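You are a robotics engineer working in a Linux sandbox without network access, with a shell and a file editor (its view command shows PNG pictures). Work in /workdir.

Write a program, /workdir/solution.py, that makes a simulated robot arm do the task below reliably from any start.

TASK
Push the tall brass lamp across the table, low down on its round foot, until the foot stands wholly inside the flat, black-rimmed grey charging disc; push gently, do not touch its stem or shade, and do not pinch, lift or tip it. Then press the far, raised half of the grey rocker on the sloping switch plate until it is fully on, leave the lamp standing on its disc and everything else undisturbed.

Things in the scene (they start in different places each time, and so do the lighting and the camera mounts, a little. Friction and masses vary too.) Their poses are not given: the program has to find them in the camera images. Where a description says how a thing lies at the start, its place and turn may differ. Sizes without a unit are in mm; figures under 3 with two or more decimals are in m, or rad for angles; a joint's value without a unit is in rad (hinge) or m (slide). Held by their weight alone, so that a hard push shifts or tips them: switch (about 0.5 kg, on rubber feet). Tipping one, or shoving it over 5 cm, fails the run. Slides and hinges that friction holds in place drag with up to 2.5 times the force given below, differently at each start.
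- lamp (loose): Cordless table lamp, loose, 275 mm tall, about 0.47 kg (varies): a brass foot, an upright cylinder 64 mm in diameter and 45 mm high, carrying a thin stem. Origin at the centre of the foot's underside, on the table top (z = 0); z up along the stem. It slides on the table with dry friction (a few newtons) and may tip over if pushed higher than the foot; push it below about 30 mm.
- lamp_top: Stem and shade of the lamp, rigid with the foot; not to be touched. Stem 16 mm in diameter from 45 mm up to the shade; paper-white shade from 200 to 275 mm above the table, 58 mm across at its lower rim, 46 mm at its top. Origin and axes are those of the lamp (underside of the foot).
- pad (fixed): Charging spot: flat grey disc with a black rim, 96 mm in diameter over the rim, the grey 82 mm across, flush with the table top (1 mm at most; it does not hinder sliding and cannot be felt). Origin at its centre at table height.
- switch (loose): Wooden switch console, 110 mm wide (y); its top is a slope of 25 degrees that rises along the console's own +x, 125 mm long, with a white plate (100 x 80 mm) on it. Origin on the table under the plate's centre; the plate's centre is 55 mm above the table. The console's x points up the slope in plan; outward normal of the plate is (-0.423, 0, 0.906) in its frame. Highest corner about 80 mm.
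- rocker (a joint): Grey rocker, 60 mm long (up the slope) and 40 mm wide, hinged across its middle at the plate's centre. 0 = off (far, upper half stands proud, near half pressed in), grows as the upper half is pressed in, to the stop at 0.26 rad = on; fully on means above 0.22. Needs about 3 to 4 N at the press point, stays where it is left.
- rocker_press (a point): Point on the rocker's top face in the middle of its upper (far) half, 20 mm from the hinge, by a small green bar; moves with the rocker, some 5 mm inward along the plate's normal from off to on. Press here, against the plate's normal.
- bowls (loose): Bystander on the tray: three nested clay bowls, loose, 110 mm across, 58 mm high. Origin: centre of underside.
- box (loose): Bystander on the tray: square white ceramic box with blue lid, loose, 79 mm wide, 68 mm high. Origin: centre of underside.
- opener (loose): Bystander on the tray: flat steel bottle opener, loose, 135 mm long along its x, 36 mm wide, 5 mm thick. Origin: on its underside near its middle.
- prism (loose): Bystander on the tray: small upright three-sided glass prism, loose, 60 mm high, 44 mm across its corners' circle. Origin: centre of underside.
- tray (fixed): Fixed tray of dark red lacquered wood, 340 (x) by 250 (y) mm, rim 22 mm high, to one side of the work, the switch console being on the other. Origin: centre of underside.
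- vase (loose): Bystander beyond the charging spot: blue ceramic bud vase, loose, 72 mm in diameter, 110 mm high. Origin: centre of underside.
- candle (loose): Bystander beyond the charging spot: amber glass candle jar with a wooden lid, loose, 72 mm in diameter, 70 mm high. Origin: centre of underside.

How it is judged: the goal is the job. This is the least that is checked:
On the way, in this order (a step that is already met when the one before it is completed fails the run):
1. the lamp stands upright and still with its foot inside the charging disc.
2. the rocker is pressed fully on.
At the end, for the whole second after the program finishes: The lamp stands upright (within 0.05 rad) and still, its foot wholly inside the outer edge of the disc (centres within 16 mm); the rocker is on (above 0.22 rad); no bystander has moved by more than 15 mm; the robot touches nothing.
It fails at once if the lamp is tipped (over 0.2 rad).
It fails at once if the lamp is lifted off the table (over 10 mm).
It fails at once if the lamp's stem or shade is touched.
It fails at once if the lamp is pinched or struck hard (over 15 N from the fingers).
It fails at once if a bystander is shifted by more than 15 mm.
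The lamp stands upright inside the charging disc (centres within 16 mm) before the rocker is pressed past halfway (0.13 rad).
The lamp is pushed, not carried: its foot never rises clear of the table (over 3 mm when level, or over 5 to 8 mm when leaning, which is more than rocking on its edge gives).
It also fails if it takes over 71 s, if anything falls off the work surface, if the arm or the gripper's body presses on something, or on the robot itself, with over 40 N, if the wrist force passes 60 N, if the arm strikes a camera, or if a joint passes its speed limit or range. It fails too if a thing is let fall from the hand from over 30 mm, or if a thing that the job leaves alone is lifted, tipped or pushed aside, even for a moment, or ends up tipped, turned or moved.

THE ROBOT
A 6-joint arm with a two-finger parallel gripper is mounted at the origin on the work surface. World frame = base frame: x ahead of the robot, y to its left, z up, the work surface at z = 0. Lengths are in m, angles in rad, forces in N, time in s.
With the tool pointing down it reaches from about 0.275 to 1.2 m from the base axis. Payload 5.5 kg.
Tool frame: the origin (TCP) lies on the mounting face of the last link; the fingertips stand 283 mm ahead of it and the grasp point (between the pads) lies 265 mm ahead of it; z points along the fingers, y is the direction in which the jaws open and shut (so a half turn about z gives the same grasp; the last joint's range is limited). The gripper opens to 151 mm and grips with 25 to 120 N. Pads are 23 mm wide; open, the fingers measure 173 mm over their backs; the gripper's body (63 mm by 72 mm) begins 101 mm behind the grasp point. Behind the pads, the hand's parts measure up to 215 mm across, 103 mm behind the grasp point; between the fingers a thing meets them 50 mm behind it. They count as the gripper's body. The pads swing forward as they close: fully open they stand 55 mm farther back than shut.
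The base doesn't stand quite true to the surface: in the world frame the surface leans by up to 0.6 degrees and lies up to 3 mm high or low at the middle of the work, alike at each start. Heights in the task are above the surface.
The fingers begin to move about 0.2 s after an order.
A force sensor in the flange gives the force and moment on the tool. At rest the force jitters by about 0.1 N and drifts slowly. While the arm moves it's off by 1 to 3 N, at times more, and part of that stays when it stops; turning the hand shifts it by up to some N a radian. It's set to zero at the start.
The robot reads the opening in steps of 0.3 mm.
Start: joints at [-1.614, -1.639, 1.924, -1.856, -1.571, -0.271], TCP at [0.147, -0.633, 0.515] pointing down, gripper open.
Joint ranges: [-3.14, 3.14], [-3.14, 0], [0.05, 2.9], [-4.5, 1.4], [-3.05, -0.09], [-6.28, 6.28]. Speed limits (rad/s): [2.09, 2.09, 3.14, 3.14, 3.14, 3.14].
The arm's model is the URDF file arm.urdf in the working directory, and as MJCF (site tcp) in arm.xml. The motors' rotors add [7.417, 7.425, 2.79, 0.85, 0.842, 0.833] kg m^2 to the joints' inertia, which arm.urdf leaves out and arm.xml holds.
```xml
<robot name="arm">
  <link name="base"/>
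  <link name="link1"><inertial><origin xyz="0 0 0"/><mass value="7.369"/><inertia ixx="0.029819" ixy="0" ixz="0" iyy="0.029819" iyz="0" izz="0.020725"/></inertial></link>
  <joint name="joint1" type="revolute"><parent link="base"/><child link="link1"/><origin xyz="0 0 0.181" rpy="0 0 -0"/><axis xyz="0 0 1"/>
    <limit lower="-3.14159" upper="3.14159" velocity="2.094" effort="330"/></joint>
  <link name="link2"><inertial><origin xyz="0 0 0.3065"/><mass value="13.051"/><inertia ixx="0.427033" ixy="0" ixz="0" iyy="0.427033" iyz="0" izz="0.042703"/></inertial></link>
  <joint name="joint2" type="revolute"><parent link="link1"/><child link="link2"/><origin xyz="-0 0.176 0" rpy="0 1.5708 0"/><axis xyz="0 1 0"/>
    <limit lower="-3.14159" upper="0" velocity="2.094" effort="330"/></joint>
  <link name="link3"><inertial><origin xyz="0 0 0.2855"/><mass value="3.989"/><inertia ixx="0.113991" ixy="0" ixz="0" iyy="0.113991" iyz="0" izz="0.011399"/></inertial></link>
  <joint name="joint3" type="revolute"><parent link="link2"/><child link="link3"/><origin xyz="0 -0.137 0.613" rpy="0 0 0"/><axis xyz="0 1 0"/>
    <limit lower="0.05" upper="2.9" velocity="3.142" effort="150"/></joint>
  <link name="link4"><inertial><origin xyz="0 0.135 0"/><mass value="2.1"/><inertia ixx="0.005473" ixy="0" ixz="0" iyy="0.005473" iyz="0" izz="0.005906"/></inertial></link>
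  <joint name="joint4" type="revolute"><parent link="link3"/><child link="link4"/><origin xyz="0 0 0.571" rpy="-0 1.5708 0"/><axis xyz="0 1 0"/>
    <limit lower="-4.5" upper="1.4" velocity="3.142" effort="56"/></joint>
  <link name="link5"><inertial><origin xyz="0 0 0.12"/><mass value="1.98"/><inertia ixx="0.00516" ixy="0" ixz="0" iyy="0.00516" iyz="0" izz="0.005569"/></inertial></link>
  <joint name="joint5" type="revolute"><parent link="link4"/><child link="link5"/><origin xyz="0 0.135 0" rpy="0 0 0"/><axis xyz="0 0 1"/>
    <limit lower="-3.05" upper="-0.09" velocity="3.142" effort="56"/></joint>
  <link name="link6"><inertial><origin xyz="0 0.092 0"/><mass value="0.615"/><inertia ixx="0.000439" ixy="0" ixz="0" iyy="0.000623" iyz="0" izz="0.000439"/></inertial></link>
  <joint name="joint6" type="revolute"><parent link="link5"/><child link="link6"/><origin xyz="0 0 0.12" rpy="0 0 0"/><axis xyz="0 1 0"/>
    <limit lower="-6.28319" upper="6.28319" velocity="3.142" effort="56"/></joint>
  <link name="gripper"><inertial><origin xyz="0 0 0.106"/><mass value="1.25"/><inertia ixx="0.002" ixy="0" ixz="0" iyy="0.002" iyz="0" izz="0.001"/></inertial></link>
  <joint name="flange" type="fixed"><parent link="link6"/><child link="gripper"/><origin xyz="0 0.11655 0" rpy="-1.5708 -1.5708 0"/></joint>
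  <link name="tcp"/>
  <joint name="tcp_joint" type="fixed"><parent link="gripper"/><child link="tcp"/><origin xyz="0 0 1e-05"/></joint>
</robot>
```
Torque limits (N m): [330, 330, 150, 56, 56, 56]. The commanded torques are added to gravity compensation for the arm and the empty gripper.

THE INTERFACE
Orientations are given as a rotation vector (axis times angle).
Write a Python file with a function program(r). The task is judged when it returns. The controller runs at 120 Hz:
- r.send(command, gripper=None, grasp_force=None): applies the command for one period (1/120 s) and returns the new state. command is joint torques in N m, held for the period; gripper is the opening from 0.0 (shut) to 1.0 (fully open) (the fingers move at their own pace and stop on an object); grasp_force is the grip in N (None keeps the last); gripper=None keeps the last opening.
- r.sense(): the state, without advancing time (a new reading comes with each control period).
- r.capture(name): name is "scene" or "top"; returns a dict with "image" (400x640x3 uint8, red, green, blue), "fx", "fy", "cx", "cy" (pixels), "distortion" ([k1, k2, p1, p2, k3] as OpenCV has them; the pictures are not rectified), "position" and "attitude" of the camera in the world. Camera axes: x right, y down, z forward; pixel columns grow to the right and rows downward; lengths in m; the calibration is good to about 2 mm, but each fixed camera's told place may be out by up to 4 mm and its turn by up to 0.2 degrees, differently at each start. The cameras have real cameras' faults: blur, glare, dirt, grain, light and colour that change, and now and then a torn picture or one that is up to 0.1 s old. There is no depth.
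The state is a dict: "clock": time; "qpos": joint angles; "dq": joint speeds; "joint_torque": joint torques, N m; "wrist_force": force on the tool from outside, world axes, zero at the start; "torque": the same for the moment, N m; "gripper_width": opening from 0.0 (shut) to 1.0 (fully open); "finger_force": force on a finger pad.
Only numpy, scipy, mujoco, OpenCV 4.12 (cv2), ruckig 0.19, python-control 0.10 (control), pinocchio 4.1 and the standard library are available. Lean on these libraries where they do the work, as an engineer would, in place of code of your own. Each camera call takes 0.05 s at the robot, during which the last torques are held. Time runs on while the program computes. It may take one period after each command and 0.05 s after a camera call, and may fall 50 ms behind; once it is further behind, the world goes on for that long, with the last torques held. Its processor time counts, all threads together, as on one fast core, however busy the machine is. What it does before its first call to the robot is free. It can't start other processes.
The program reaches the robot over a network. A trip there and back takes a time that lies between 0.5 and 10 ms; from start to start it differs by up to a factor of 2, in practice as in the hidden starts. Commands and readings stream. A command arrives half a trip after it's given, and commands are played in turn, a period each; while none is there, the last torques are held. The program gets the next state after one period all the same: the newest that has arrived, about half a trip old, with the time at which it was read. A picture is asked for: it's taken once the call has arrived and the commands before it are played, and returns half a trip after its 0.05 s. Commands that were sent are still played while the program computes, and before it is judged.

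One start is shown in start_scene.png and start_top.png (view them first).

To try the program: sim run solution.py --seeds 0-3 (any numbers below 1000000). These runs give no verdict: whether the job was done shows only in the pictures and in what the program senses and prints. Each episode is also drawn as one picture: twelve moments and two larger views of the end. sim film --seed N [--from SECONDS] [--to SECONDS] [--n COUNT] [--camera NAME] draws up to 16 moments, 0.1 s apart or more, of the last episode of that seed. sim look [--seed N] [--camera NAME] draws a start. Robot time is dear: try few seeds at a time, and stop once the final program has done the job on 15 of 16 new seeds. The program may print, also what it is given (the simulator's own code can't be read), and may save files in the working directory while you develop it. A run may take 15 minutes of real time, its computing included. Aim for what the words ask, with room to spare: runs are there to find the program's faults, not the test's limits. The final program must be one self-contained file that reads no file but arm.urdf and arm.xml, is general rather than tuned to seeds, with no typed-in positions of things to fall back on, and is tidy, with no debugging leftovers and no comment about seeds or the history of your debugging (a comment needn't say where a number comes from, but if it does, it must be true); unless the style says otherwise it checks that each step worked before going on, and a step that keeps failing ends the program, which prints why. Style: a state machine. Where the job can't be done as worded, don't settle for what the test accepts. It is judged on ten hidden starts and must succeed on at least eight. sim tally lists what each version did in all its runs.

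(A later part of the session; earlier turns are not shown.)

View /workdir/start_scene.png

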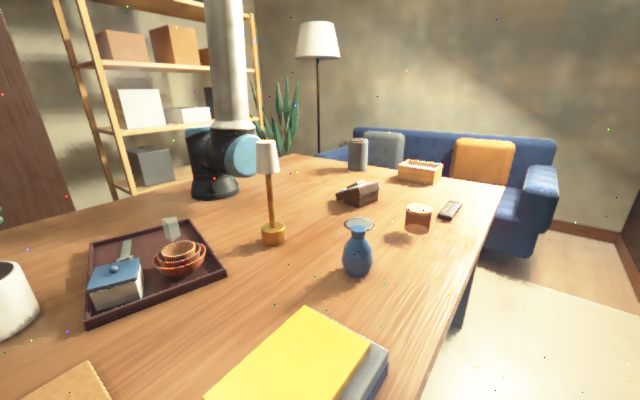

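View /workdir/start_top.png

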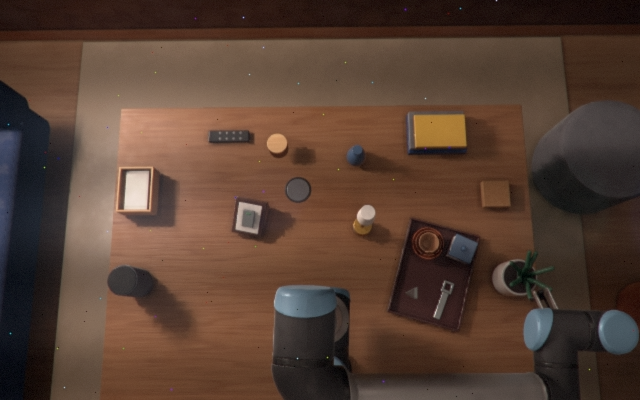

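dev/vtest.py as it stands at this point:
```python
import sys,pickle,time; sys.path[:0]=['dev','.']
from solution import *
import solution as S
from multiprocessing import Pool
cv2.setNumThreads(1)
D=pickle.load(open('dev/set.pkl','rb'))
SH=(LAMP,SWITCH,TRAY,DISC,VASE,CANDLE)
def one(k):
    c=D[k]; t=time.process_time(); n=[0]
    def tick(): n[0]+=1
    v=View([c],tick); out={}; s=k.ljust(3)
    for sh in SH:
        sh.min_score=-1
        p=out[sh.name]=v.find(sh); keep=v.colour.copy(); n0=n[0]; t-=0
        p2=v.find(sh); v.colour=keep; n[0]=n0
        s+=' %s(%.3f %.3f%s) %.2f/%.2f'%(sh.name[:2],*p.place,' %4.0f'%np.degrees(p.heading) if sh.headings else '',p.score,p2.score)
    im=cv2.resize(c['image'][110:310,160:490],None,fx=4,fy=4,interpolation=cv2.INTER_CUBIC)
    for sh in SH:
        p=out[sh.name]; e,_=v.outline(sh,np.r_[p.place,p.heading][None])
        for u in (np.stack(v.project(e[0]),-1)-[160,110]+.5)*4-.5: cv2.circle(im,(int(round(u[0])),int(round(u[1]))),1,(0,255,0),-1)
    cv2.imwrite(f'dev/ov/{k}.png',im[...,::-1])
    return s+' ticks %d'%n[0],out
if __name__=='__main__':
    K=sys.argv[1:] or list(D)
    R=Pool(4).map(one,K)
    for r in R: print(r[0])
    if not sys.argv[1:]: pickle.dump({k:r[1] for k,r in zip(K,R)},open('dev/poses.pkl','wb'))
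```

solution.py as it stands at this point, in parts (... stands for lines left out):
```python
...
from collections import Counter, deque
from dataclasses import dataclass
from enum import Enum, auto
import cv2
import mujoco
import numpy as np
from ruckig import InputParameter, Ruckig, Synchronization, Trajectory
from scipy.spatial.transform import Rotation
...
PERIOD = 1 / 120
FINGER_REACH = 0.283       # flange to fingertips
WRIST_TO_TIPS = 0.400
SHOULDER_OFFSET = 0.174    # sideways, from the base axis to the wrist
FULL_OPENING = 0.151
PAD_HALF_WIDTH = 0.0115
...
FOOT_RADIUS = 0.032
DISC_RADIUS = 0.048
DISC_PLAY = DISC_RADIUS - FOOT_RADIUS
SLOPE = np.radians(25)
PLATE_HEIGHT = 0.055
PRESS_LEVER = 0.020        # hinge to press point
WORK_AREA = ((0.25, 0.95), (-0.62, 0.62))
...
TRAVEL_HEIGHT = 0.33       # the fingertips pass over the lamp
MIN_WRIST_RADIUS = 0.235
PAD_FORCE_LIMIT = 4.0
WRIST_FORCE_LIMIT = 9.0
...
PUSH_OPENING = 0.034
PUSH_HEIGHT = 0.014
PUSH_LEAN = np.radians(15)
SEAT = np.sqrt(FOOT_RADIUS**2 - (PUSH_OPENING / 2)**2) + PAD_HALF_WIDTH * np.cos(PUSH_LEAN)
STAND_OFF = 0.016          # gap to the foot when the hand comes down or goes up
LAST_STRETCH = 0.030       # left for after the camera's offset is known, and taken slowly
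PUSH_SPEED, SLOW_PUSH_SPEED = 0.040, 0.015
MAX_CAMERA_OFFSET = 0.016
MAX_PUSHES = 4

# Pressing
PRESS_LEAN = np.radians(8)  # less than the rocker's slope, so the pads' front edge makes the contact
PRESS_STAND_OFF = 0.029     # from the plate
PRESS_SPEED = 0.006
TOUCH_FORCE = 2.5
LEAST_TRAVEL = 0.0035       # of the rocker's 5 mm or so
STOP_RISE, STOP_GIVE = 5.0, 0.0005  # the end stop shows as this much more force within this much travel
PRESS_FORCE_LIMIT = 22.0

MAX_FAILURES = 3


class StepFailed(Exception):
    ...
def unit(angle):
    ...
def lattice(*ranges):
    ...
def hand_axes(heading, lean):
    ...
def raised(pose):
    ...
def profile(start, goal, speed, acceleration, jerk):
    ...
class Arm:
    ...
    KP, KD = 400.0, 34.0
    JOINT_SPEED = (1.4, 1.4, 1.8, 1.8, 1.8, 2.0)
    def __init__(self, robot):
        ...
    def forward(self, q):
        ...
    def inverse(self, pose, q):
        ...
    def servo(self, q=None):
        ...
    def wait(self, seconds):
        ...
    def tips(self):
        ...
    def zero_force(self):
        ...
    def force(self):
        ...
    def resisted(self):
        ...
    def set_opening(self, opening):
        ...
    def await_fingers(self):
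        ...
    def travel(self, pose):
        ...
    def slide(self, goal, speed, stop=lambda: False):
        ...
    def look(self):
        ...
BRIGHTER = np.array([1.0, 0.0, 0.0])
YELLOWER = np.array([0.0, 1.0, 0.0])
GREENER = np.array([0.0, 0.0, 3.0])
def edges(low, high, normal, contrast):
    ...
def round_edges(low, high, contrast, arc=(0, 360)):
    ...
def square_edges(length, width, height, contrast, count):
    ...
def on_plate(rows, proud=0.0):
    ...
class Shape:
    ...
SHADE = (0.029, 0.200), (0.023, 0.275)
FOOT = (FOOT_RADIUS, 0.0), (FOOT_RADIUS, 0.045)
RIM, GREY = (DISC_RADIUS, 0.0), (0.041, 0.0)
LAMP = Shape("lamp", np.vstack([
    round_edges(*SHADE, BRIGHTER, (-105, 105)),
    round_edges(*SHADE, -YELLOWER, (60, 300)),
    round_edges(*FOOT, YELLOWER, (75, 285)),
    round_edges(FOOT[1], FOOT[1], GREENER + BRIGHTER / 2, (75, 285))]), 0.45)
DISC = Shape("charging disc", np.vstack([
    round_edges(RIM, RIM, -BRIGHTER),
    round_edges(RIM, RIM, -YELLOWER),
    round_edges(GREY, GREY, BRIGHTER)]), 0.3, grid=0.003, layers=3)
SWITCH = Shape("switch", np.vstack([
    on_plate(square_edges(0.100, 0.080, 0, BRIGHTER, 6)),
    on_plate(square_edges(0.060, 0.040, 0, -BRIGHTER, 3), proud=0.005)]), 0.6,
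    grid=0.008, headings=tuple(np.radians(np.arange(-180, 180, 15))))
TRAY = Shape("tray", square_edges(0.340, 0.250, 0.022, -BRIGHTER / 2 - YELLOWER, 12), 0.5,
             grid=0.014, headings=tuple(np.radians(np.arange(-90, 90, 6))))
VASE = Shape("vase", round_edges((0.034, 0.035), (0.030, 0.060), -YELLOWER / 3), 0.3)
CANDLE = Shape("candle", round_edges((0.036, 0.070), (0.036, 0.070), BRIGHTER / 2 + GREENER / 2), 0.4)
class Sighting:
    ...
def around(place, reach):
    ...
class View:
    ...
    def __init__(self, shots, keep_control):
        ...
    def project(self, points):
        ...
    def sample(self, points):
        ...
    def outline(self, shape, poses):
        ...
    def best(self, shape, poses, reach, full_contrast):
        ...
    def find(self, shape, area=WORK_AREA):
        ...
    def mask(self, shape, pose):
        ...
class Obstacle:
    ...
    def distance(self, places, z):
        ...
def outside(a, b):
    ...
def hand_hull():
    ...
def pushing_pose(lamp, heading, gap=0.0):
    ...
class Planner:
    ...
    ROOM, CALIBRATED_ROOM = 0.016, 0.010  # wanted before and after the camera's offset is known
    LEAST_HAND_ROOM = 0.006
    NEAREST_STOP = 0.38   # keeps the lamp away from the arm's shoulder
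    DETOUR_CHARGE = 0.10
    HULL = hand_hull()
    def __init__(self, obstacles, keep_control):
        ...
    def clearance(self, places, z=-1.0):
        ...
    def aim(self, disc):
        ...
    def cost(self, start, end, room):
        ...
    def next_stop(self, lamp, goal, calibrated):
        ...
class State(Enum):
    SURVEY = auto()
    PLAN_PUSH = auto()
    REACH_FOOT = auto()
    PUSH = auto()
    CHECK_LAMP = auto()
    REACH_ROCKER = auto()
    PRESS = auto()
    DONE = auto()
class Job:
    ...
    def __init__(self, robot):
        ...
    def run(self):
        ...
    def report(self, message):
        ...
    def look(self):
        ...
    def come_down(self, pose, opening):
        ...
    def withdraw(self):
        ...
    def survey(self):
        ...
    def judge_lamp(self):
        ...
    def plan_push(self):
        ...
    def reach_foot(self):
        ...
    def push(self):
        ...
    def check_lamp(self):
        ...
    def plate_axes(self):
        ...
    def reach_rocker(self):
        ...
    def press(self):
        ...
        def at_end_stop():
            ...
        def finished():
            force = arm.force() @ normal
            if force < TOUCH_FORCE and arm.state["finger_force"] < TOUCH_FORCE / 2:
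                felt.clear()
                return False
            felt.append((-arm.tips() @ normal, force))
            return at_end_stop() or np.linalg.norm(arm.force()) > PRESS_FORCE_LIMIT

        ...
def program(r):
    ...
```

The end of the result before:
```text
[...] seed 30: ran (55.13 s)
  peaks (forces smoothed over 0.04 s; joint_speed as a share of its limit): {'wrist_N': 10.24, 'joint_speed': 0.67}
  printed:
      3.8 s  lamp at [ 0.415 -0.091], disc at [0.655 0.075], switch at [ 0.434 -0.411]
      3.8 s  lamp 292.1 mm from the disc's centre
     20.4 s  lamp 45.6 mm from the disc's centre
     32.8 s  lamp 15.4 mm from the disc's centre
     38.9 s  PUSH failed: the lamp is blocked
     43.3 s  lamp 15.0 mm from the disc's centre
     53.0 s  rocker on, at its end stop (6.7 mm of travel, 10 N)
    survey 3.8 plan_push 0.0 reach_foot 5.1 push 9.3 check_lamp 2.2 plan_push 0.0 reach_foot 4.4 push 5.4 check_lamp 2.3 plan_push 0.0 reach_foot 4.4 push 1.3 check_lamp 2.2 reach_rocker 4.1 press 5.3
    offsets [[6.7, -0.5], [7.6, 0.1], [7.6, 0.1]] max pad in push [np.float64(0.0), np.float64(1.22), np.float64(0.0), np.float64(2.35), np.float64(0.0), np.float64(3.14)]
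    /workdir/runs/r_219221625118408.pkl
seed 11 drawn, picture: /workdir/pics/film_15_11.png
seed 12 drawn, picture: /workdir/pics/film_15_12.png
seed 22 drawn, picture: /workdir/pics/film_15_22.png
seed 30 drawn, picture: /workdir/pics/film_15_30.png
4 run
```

```bash
cd /workdir; python dev/ana.py runs/*; cp dev/b.png dev/b0.png; cp dev/c.png dev/c0.png; python dev/ana.py runs/r_219221625118408.pkl; python - <<'E'
import cv2,numpy as np,pickle
a,b,c=[cv2.imread(f'/workdir/dev/{x}.png') for x in ('a','b0','c0')]
W=1920; cv2.imwrite('/workdir/dev/t.png',np.vstack([cv2.copyMakeBorder(i,0,0,0,W-i.shape[1],0) for i in (a,b,c)]))
import sys; sys.path.insert(0,'/workdir')
from solution import *
d=pickle.load(open('/workdir/runs/r_219221625118408.pkl','rb')); tops=[c for c in d['caps'] if c['fx']>400]; sc=[c for c in d['caps'] if c['fx']<400]
e=d['ev'][-1]; ims=[]
for cs,h in ((tops[:5],26),(tops[-5:],26),(sc[-6:],32)):
    v=View(cs,lambda:None); u,w=[int(x[0]) for x in v.project(np.r_[e[4]['place'],.02][None])]; im=np.median([c['image'] for c in cs],0).astype(np.uint8)
    ims.append(cv2.resize(im[w-h:w+h,u-h:u+h],(620,620),interpolation=cv2.INTER_CUBIC)[...,::-1])
cv2.imwrite('/workdir/dev/b.png',np.hstack(ims))
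for e in d['ev']: print(e[0],((e[3]['place']-e[4]['place'])*1e3).round(1),((e[7]-e[4]['place'])*1e3).round(1))
E
```

View /workdir/dev/t.png

View /workdir/dev/b.png

```text
survey [-239.8 -166.8] [ -3.5 -12.5]
plan_push [-239.8 -166.8] [ -3.5 -12.5]
reach_foot [-239.8 -166.8] [ -3.5 -12.5]
push [-239.8 -166.8] [ -3.5 -12.5]
check_lamp [-35.3 -28.9] [ -3.5 -12.5]
plan_push [-35.3 -28.9] [ -3.5 -12.5]
reach_foot [-35.3 -28.9] [ -3.5 -12.5]
push [-35.3 -28.9] [ -3.5 -12.5]
check_lamp [ -5.  -14.6] [ -3.5 -12.5]
plan_push [ -5.  -14.6] [ -3.5 -12.5]
reach_foot [ -5.  -14.6] [ -3.5 -12.5]
push [ -5.  -14.6] [ -3.5 -12.5]
check_lamp [ -4.4 -14.3] [ -3.5 -12.5]
reach_rocker [ -4.4 -14.3] [ -3.5 -12.5]
press [ -4.4 -14.3] [ -3.5 -12.5]
```

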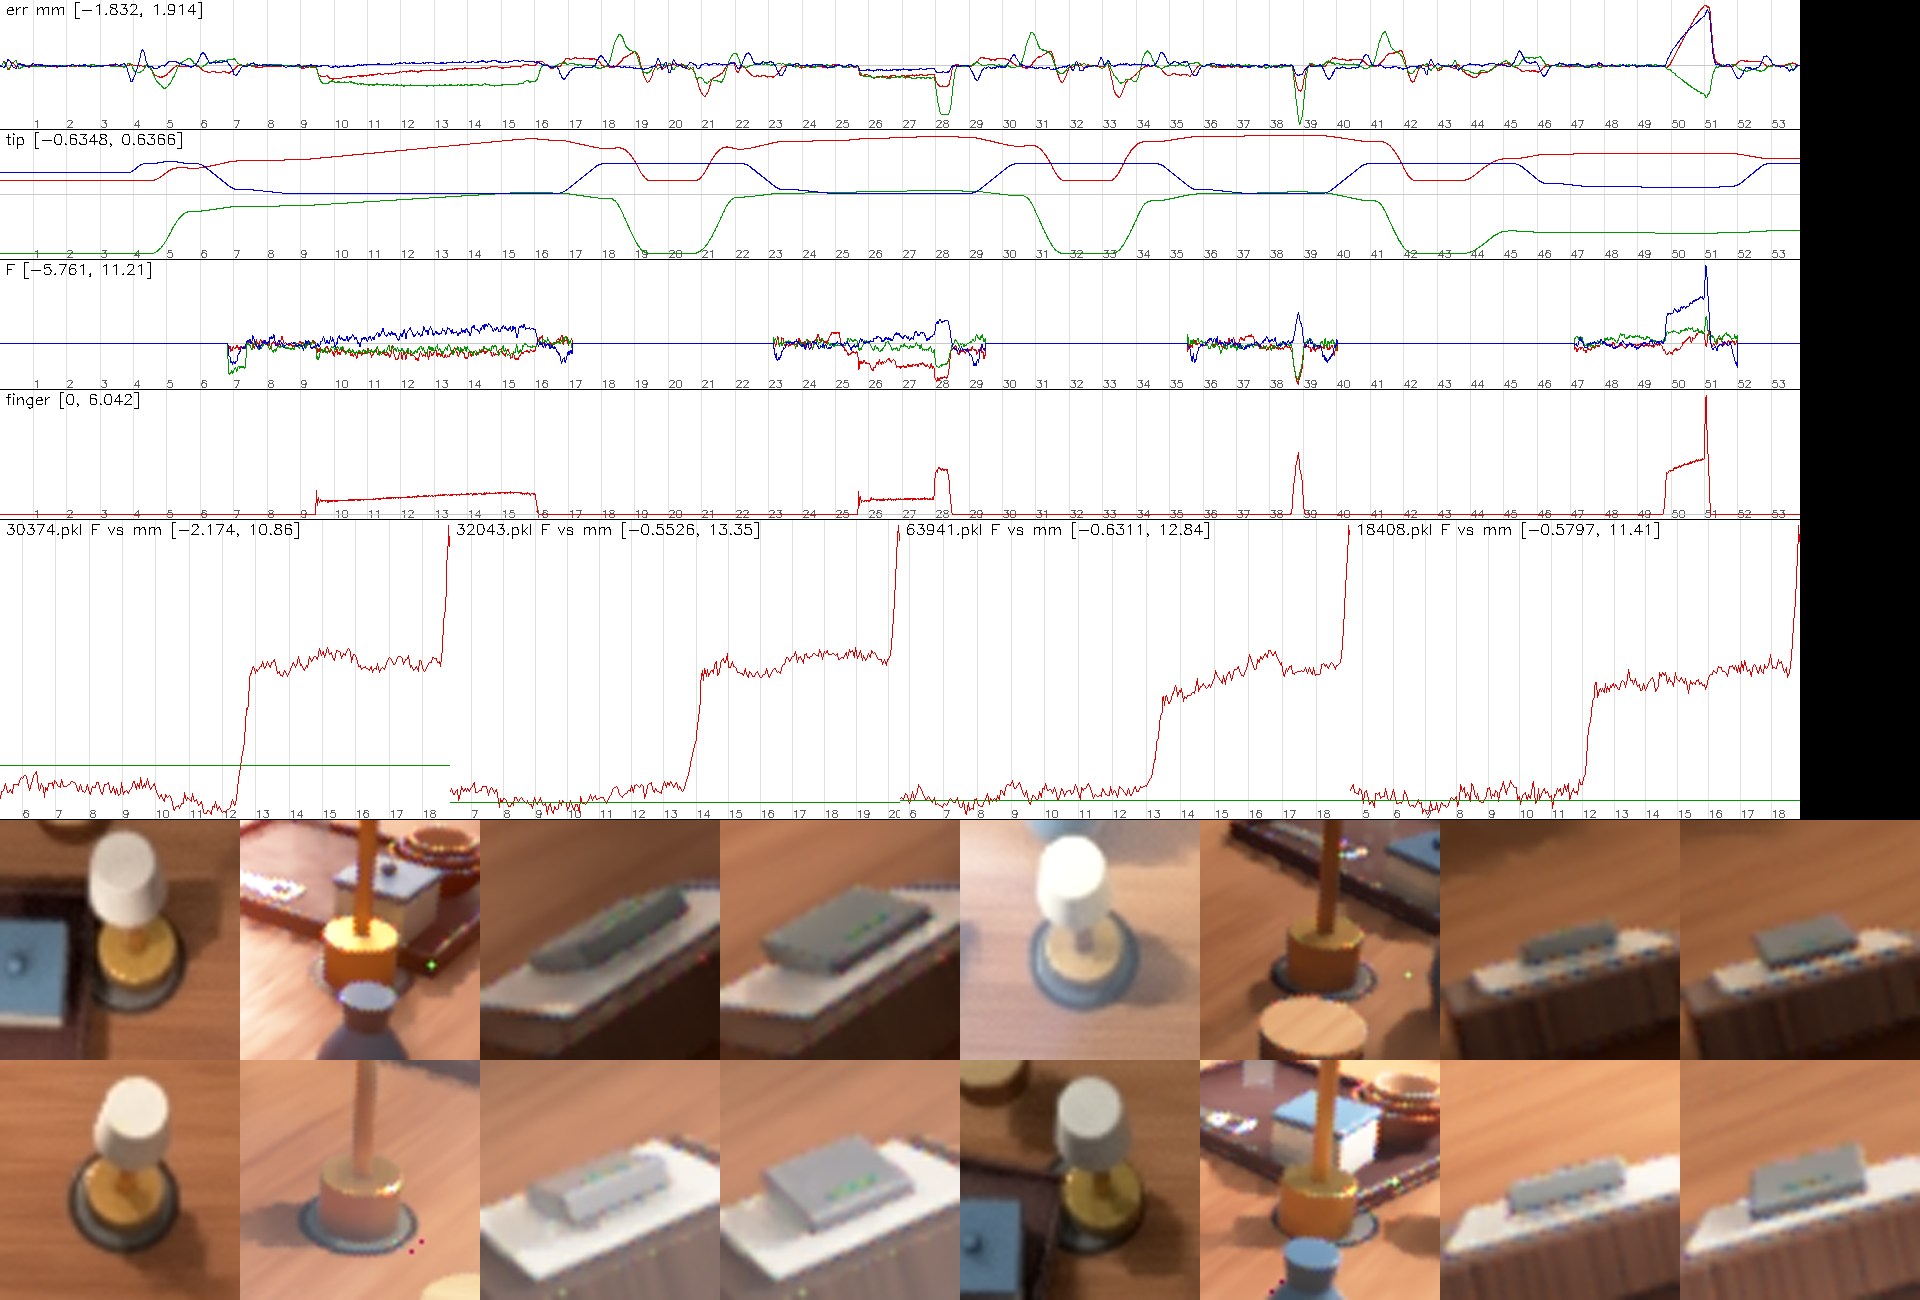

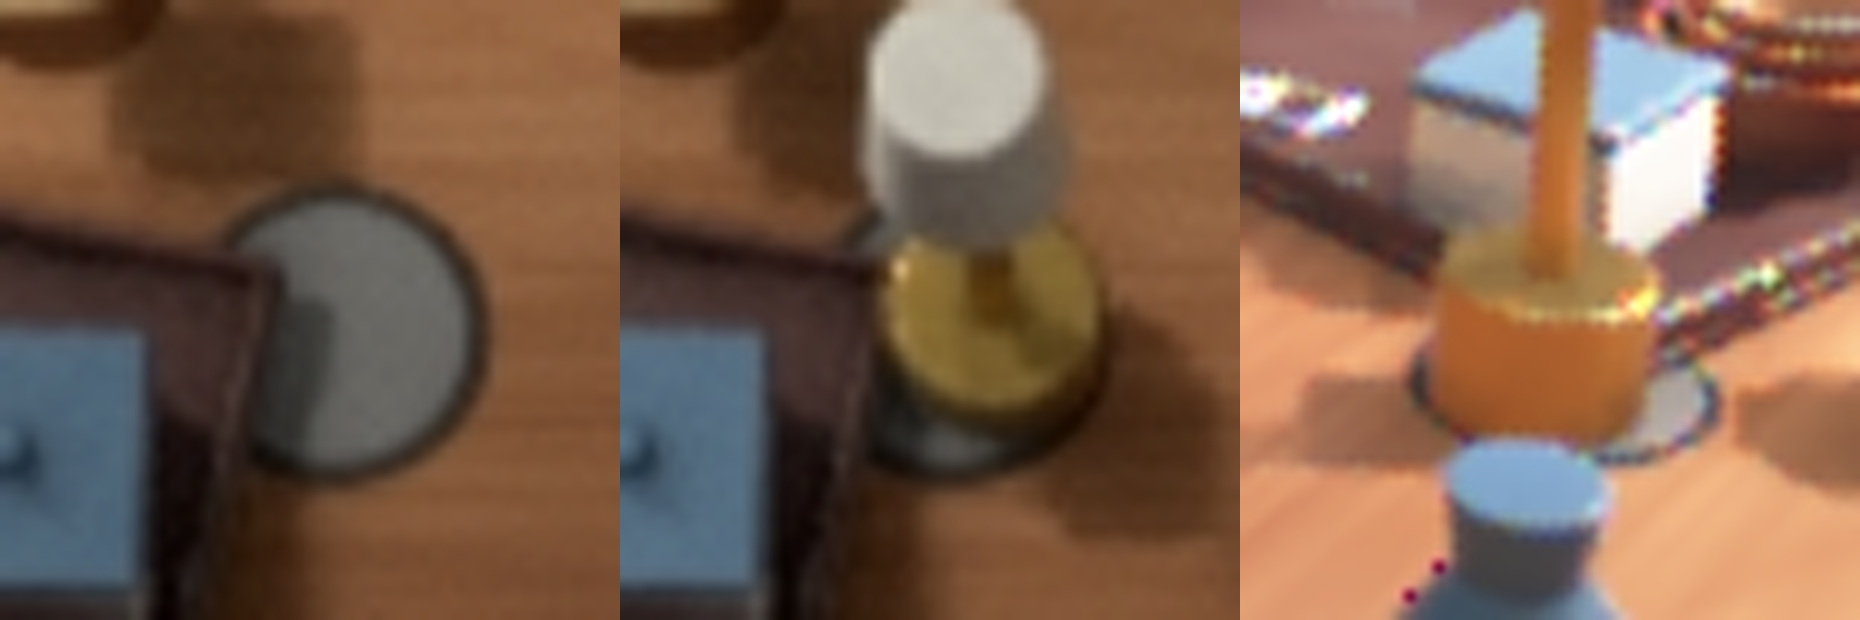

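```bash
cd /workdir; python - <<'E'
s=open('solution.py').read()
def rep(a,b):
    global s
    assert s.count(a)==1,a
    s=s.replace(a,b)
rep('''            force = arm.force() @ normal
            if force < TOUCH_FORCE and arm.state["finger_force"] < TOUCH_FORCE / 2:
                felt.clear()
                return False
            felt.append((-arm.tips() @ normal, force))
            return at_end_stop() or np.linalg.norm(arm.force()) > PRESS_FORCE_LIMIT
''','''            if arm.state["finger_force"] > TOUCH_FORCE:
                felt.append((-arm.tips() @ normal, arm.force() @ normal))
            else:
                felt.clear()
            return bool(felt) and at_end_stop() or np.linalg.norm(arm.force()) > PRESS_FORCE_LIMIT
''')
rep("TOUCH_FORCE = 2.5\n","TOUCH_FORCE = 0.5           # on a pad\n")
open('solution.py','w').write(s)
E
for s in $(seq 40 87); do sim look --seed $s --camera top >/dev/null && mv pics/look_$s.png looks/top_$s.png; done; python dev/dataset.py >/dev/null
sed -i "s/s+=' %s(%.3f %.3f%s) %.2f\/%.2f'%(\(.*\))$/s+=' %s(%.3f %.3f%s) %.2f\/%.2f'%(\1)+(' @%.2f,%.2f'%tuple(p2.place) if sh is LAMP else '')/" dev/vtest.py
OMP_NUM_THREADS=1 python dev/vtest.py | sed 's/ ticks.*//' > dev/v.txt; grep -E '^(22|30|g0) ' dev/v.txt; tail -48 dev/v.txt; python dev/ptest.py | tail -49 | awk '$NF>0 || /FAIL/ || /short [1-9]/ || !/shift 0.0/'
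```

```text
g0  la(0.521 -0.069) 0.78/0.60 @0.60,-0.20 sw(0.493 0.391    6) 0.93/0.72 tr(0.546 -0.282    2) 0.97/0.36 ch(0.657 0.048) 0.97/0.00 va(0.784 -0.147) 0.91/0.53 ca(0.795 0.113) 0.97/0.58
22  la(0.532 0.074) 0.89/0.68 @0.72,0.14 sw(0.509 -0.412    6) 0.98/0.78 tr(0.534 0.254    0) 0.82/0.38 ch(0.647 0.102) 0.61/0.05 va(0.759 -0.093) 0.87/0.50 ca(0.779 0.155) 0.99/0.64
30  la(0.427 -0.091) 0.85/0.62 @0.73,0.15 sw(0.446 -0.412  -21) 0.97/0.70 tr(0.546 0.245  -12) 0.90/0.45 ch(0.670 0.075) 0.85/0.09 va(0.771 -0.151) 0.88/0.53 ca(0.786 0.159) 0.96/0.59
40  la(0.464 -0.015) 0.85/0.51 @0.73,0.13 sw(0.367 -0.344  -18) 1.00/0.71 tr(0.434 0.328   -7) 0.96/0.41 ch(0.663 0.085) 0.94/0.00 va(0.737 -0.176) 0.86/0.46 ca(0.786 0.136) 0.99/0.64
41  la(0.605 0.058) 0.79/0.51 @0.68,-0.11 sw(0.653 -0.242   28) 0.97/0.66 tr(0.404 0.383   20) 0.95/0.42 ch(0.670 -0.030) 0.79/0.15 va(0.743 -0.129) 0.82/0.39 ca(0.733 0.167) 0.98/0.58
42  la(0.583 -0.035) 0.86/0.38 @0.72,-0.15 sw(0.548 -0.251   13) 0.98/0.76 tr(0.333 0.373   17) 0.94/0.35 ch(0.636 0.097) 0.90/0.00 va(0.782 0.164) 0.82/0.43 ca(0.774 -0.172) 0.97/0.58
43  la(0.520 -0.172) 0.88/0.45 @0.59,-0.32 sw(0.446 0.311   19) 0.93/0.63 tr(0.525 -0.369    2) 0.96/0.43 ch(0.658 -0.055) 0.95/0.00 va(0.756 -0.133) 0.88/0.49 ca(0.737 0.099) 0.97/0.55
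44  la(0.483 0.017) 0.85/0.41 @0.74,-0.14 sw(0.609 -0.355   22) 0.96/0.70 tr(0.523 0.304    8) 0.89/0.47 ch(0.635 0.073) 0.92/0.03 va(0.806 -0.155) 0.83/0.41 ca(0.765 0.141) 0.95/0.60
45  la(0.426 -0.110) 0.88/0.48 @0.50,-0.39 sw(0.537 0.316   -3) 0.95/0.76 tr(0.467 -0.350   -5) 0.98/0.43 ch(0.653 0.057) 0.95/0.12 va(0.806 -0.138) 0.84/0.48 ca(0.786 0.123) 0.98/0.57
46  la(0.503 0.043) 0.88/0.41 @0.61,-0.07 sw(0.441 -0.328    1) 1.00/0.54 tr(0.591 0.318   -9) 0.86/0.51 ch(0.675 -0.081) 0.95/0.00 va(0.774 -0.136) 0.89/0.43 ca(0.763 0.099) 0.97/0.59
47  la(0.441 -0.072) 0.81/0.43 @0.81,-0.37 sw(0.613 0.277  -11) 1.00/0.68 tr(0.383 -0.361  -19) 0.99/0.28 ch(0.676 -0.036) 0.96/0.09 va(0.794 0.137) 0.87/0.41 ca(0.756 -0.077) 0.97/0.63
48  la(0.455 0.041) 0.80/0.50 @0.69,0.14 sw(0.532 0.272  -11) 0.96/0.68 tr(0.535 -0.415    0) 0.98/0.52 ch(0.661 0.075) 0.94/0.14 va(0.737 -0.123) 0.90/0.49 ca(0.740 0.148) 0.96/0.60
49  la(0.584 -0.003) 0.83/0.39 @0.73,0.11 sw(0.526 -0.363    8) 1.00/0.62 tr(0.611 0.314   -2) 0.97/0.53 ch(0.661 -0.095) 0.94/0.04 va(0.727 -0.144) 0.88/0.49 ca(0.782 0.123) 0.95/0.58
50  la(0.611 0.020) 0.86/0.46 @0.61,0.58 sw(0.530 -0.275   23) 0.88/0.54 tr(0.464 0.403    5) 0.91/0.38 ch(0.642 0.030) 0.36/0.00 va(0.795 0.124) 0.89/0.47 ca(0.766 -0.113) 0.97/0.60
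51  la(0.633 -0.022) 0.88/0.54 @0.61,0.59 sw(0.597 -0.381   23) 0.95/0.73 tr(0.469 0.293   10) 0.94/0.30 ch(0.668 -0.054) 0.62/0.00 va(0.777 0.127) 0.89/0.54 ca(0.790 -0.089) 0.98/0.63
52  la(0.531 -0.015) 0.78/0.53 @0.69,-0.11 sw(0.471 -0.354    4) 0.96/0.73 tr(0.545 0.326   -5) 0.98/0.42 ch(0.656 0.097) 0.82/0.08 va(0.780 0.101) 0.89/0.52 ca(0.740 -0.119) 0.97/0.59
53  la(0.534 0.104) 0.86/0.53 @0.60,-0.22 sw(0.560 0.399   -6) 0.95/0.73 tr(0.545 -0.293   -1) 0.98/0.31 ch(0.634 0.036) 0.96/0.00 va(0.811 -0.107) 0.88/0.48 ca(0.816 0.129) 0.94/0.58
54  la(0.534 -0.073) 0.84/0.46 @0.67,0.13 sw(0.444 -0.360  -11) 0.97/0.69 tr(0.531 0.336   -8) 0.95/0.36 ch(0.632 -0.007) 0.95/0.05 va(0.804 -0.114) 0.88/0.60 ca(0.721 0.137) 0.99/0.54
55  la(0.509 0.176) 0.91/0.48 @0.81,-0.37 sw(0.572 -0.249   -5) 1.00/0.63 tr(0.575 0.425   -1) 0.85/0.49 ch(0.653 0.053) 0.93/0.08 va(0.737 -0.095) 0.84/0.41 ca(0.795 0.173) 0.97/0.56
56  la(0.501 -0.087) 0.86/0.53 @0.51,-0.23 sw(0.452 0.364  -17) 0.96/0.73 tr(0.451 -0.305    1) 0.95/0.31 ch(0.656 -0.051) 0.89/0.06 va(0.798 0.149) 0.81/0.70 ca(0.797 -0.077) 0.99/0.51
57  la(0.543 -0.085) 0.79/0.51 @0.59,-0.05 sw(0.458 0.281  -10) 0.91/0.71 tr(0.440 -0.379    0) 0.97/0.50 ch(0.649 -0.069) 0.80/0.12 va(0.795 -0.115) 0.88/0.44 ca(0.749 0.154) 0.97/0.56
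58  la(0.522 -0.245) 0.43/0.44 @0.47,0.16 sw(0.520 0.448   -1) 0.98/0.52 tr(0.508 -0.203   -4) 0.86/0.48 ch(0.666 -0.059) 0.94/0.12 va(0.764 0.146) 0.71/0.68 ca(0.790 -0.095) 0.98/0.50
59  la(0.524 0.107) 0.79/0.38 @0.69,-0.13 sw(0.524 0.332   -8) 0.94/0.67 tr(0.443 -0.345   -3) 0.97/0.32 ch(0.637 -0.067) 0.97/0.00 va(0.752 -0.144) 0.83/0.40 ca(0.752 0.126) 0.97/0.58
60  la(0.580 0.046) 0.84/0.48 @0.61,0.00 sw(0.552 0.298    9) 0.99/0.66 tr(0.519 -0.377    4) 0.95/0.55 ch(0.673 0.013) 0.96/0.14 va(0.737 0.156) 0.83/0.39 ca(0.755 -0.132) 0.97/0.56
61  la(0.514 0.128) 0.85/0.56 @0.58,0.09 sw(0.645 -0.273   19) 0.99/0.69 tr(0.513 0.375   12) 0.94/0.40 ch(0.649 0.102) 0.96/0.05 va(0.733 -0.126) 0.90/0.41 ca(0.768 0.105) 0.98/0.60
62  la(0.597 -0.060) 0.87/0.48 @0.69,-0.11 sw(0.429 0.440   17) 0.88/0.75 tr(0.437 -0.255    2) 0.97/0.35 ch(0.663 0.087) 0.95/0.02 va(0.748 -0.126) 0.88/0.47 ca(0.800 0.143) 0.96/0.64
63  la(0.595 -0.025) 0.85/0.48 @0.37,0.40 sw(0.554 -0.282   20) 0.90/0.73 tr(0.302 0.354   19) 0.97/0.35 ch(0.634 -0.062) 0.73/0.14 va(0.733 -0.139) 0.90/0.55 ca(0.777 0.132) 0.98/0.49
64  la(0.431 -0.110) 0.85/0.44 @0.74,0.10 sw(0.386 -0.383  -20) 0.97/0.57 tr(0.576 0.249  -14) 0.95/0.64 ch(0.674 -0.082) 0.91/0.04 va(0.813 0.111) 0.76/0.41 ca(0.780 -0.117) 0.89/0.51
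65  la(0.473 0.054) 0.78/0.48 @0.73,-0.14 sw(0.441 0.416  -11) 0.88/0.70 tr(0.402 -0.238   -8) 0.89/0.41 ch(0.671 0.023) 0.87/0.09 va(0.759 0.077) 0.89/0.53 ca(0.789 -0.157) 0.89/0.68
66  la(0.477 -0.059) 0.85/0.39 @0.52,-0.22 sw(0.408 0.395   16) 1.00/0.73 tr(0.473 -0.291    3) 0.99/0.32 ch(0.653 0.072) 0.98/0.05 va(0.773 -0.087) 0.90/0.54 ca(0.737 0.197) 0.98/0.56
67  la(0.461 -0.101) 0.88/0.50 @0.81,-0.37 sw(0.670 0.157  -36) 0.98/0.61 tr(0.357 -0.422  -23) 0.97/0.41 ch(0.658 -0.012) 0.91/0.04 va(0.723 -0.185) 0.90/0.49 ca(0.831 0.109) 0.98/0.63
68  la(0.472 -0.021) 0.86/0.43 @0.61,0.04 sw(0.345 0.297    3) 0.97/0.51 tr(0.519 -0.350   12) 0.98/0.39 ch(0.677 0.039) 0.90/0.00 va(0.786 -0.079) 0.61/0.42 ca(0.798 0.115) 0.94/0.59
69  la(0.581 -0.044) 0.88/0.49 @0.54,0.59 sw(0.550 -0.328   23) 0.99/0.69 tr(0.371 0.297   10) 0.92/0.36 ch(0.657 0.064) 0.89/0.02 va(0.803 -0.174) 0.85/0.50 ca(0.761 0.153) 0.95/0.52
70  la(0.432 0.084) 0.83/0.54 @0.50,0.22 sw(0.385 -0.388  -25) 0.97/0.72 tr(0.448 0.305   -9) 0.98/0.37 ch(0.666 -0.007) 0.90/0.07 va(0.773 0.093) 0.89/0.43 ca(0.748 -0.137) 0.99/0.58
71  la(0.461 0.094) 0.86/0.56 @0.61,0.59 sw(0.501 -0.269    8) 0.97/0.70 tr(0.510 0.417    2) 0.93/0.50 ch(0.639 -0.091) 0.96/0.07 va(0.781 0.123) 0.89/0.51 ca(0.781 -0.116) 0.97/0.57
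72  la(0.478 -0.134) 0.80/0.33 @0.51,0.29 sw(0.617 -0.298   28) 0.94/0.65 tr(0.426 0.339   14) 0.89/0.44 ch(0.668 -0.039) 0.91/0.13 va(0.821 0.193) 0.53/0.38 ca(0.738 -0.090) 0.93/0.47
73  la(0.411 -0.130) 0.90/0.62 @0.70,-0.07 sw(0.491 0.292  -12) 0.97/0.56 tr(0.513 -0.397   -1) 0.96/0.51 ch(0.638 -0.091) 0.95/-0.04 va(0.744 0.118) 0.87/0.53 ca(0.759 -0.072) 0.97/0.64
74  la(0.592 -0.060) 0.85/0.55 @0.71,-0.08 sw(0.447 0.369    3) 0.98/0.72 tr(0.478 -0.319    4) 0.90/0.40 ch(0.657 0.005) 0.90/0.05 va(0.779 -0.095) 0.84/0.42 ca(0.769 0.163) 0.98/0.62
75  la(0.414 -0.141) 0.84/0.38 @0.61,0.04 sw(0.475 -0.395    2) 1.00/0.69 tr(0.415 0.300   10) 0.95/0.37 ch(0.675 0.050) 0.97/0.05 va(0.797 -0.108) 0.88/0.43 ca(0.795 0.189) 0.96/0.55
76  la(0.480 0.192) 0.85/0.37 @0.72,-0.37 sw(0.652 -0.268   13) 0.99/0.63 tr(0.420 0.366   23) 0.88/0.44 ch(0.635 -0.038) 0.93/0.04 va(0.796 -0.120) 0.73/0.43 ca(0.752 0.159) 0.97/0.57
77  la(0.426 0.073) 0.82/0.55 @0.48,-0.22 sw(0.455 0.408    2) 0.99/0.71 tr(0.411 -0.276   -4) 0.98/0.39 ch(0.644 -0.020) 0.97/0.05 va(0.790 0.166) 0.85/0.50 ca(0.797 -0.183) 0.99/0.61
78  la(0.576 0.090) 0.87/0.43 @0.43,-0.29 sw(0.454 0.313    4) 0.95/0.71 tr(0.354 -0.355   -6) 0.97/0.32 ch(0.648 0.015) 0.91/0.15 va(0.801 -0.164) 0.84/0.51 ca(0.807 0.104) 0.99/0.46
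79  la(0.499 -0.055) 0.87/0.50 @0.57,-0.07 sw(0.571 0.256  -22) 0.98/0.73 tr(0.322 -0.377  -19) 0.97/0.35 ch(0.633 -0.072) 0.95/0.07 va(0.735 0.186) 0.88/0.51 ca(0.783 -0.135) 0.96/0.66
80  la(0.534 0.024) 0.93/0.57 @0.49,-0.26 sw(0.599 0.337   -1) 0.94/0.73 tr(0.417 -0.321  -12) 0.95/0.37 ch(0.657 -0.055) 0.83/0.01 va(0.741 -0.111) 0.90/0.49 ca(0.795 0.138) 0.96/0.59
81  la(0.594 -0.131) 0.92/0.45 @0.70,0.07 sw(0.479 -0.284   14) 0.99/0.67 tr(0.437 0.386   -1) 0.88/0.35 ch(0.653 0.002) 0.85/0.00 va(0.804 -0.130) 0.85/0.41 ca(0.754 0.081) 0.93/0.53
82  la(0.619 -0.031) 0.90/0.57 @0.72,0.11 sw(0.526 -0.339   -1) 0.98/0.73 tr(0.537 0.341   -4) 0.90/0.45 ch(0.651 0.090) 0.93/0.00 va(0.786 -0.133) 0.85/0.46 ca(0.771 0.124) 0.97/0.55
83  la(0.494 -0.118) 0.88/0.51 @0.69,0.14 sw(0.424 -0.249   -6) 0.97/0.71 tr(0.476 0.417   -5) 0.94/0.37 ch(0.645 -0.049) 0.92/0.16 va(0.794 -0.158) 0.89/0.54 ca(0.745 0.150) 0.98/0.61
84  la(0.576 0.136) 0.87/0.54 @0.48,-0.23 sw(0.429 0.372  -11) 0.99/0.72 tr(0.419 -0.300   -2) 0.95/0.34 ch(0.639 0.049) 0.78/0.04 va(0.746 0.139) 0.89/0.47 ca(0.818 -0.150) 0.97/0.58
85  la(0.492 -0.072) 0.79/0.55 @0.61,0.59 sw(0.534 -0.383   -4) 0.99/0.71 tr(0.432 0.288   12) 0.94/0.38 ch(0.673 0.060) 0.98/0.10 va(0.816 -0.136) 0.89/0.53 ca(0.798 0.146) 0.98/0.59
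86  la(0.467 0.057) 0.85/0.64 @0.70,0.11 sw(0.489 -0.355  -21) 0.92/0.68 tr(0.585 0.318   -5) 0.90/0.46 ch(0.646 0.060) 0.94/0.11 va(0.761 0.121) 0.88/0.49 ca(0.763 -0.145) 0.97/0.60
87  la(0.404 0.162) 0.78/0.55 @0.70,-0.12 sw(0.385 -0.311   12) 0.92/0.62 tr(0.433 0.381    1) 0.93/0.28 ch(0.649 -0.061) 0.94/0.01 va(0.760 -0.135) 0.89/0.48 ca(0.751 0.130) 0.98/0.60
43  shift 0.0 room 57.7: [via 146mm 16deg short 0.0] [goal 77mm 91deg short 4.1] 12
58  shift 4.7 room 3.6: FAIL there is no room to push the lamp to the disc 10
62  shift 0.0 room 80.1: [via 72mm 146deg short 0.4] [goal 165mm 41deg short 0.0] 18
76  shift 0.0 room 113.4: FAIL there is no room to push the lamp to the disc 59
81  shift 0.0 room 60.1: [via 72mm 56deg short 0.0] [goal 75mm 75deg short 0.0] 2
83  shift 0.0 room 117.3: [via 80mm 0deg short 0.0] [goal 99mm 45deg short 0.0] 5
87  shift 0.0 room 66.1: [via 45mm -27deg short 0.0] [goal 288mm -45deg short 0.0] 5
[-1.17471166 -2.46088064  1.62465877 -2.66754374 -1.83253477 -2.99523883] [ 0.24811675 -1.32170911  2.78657403 -1.31942008 -1.30901754  1.75739161]
```

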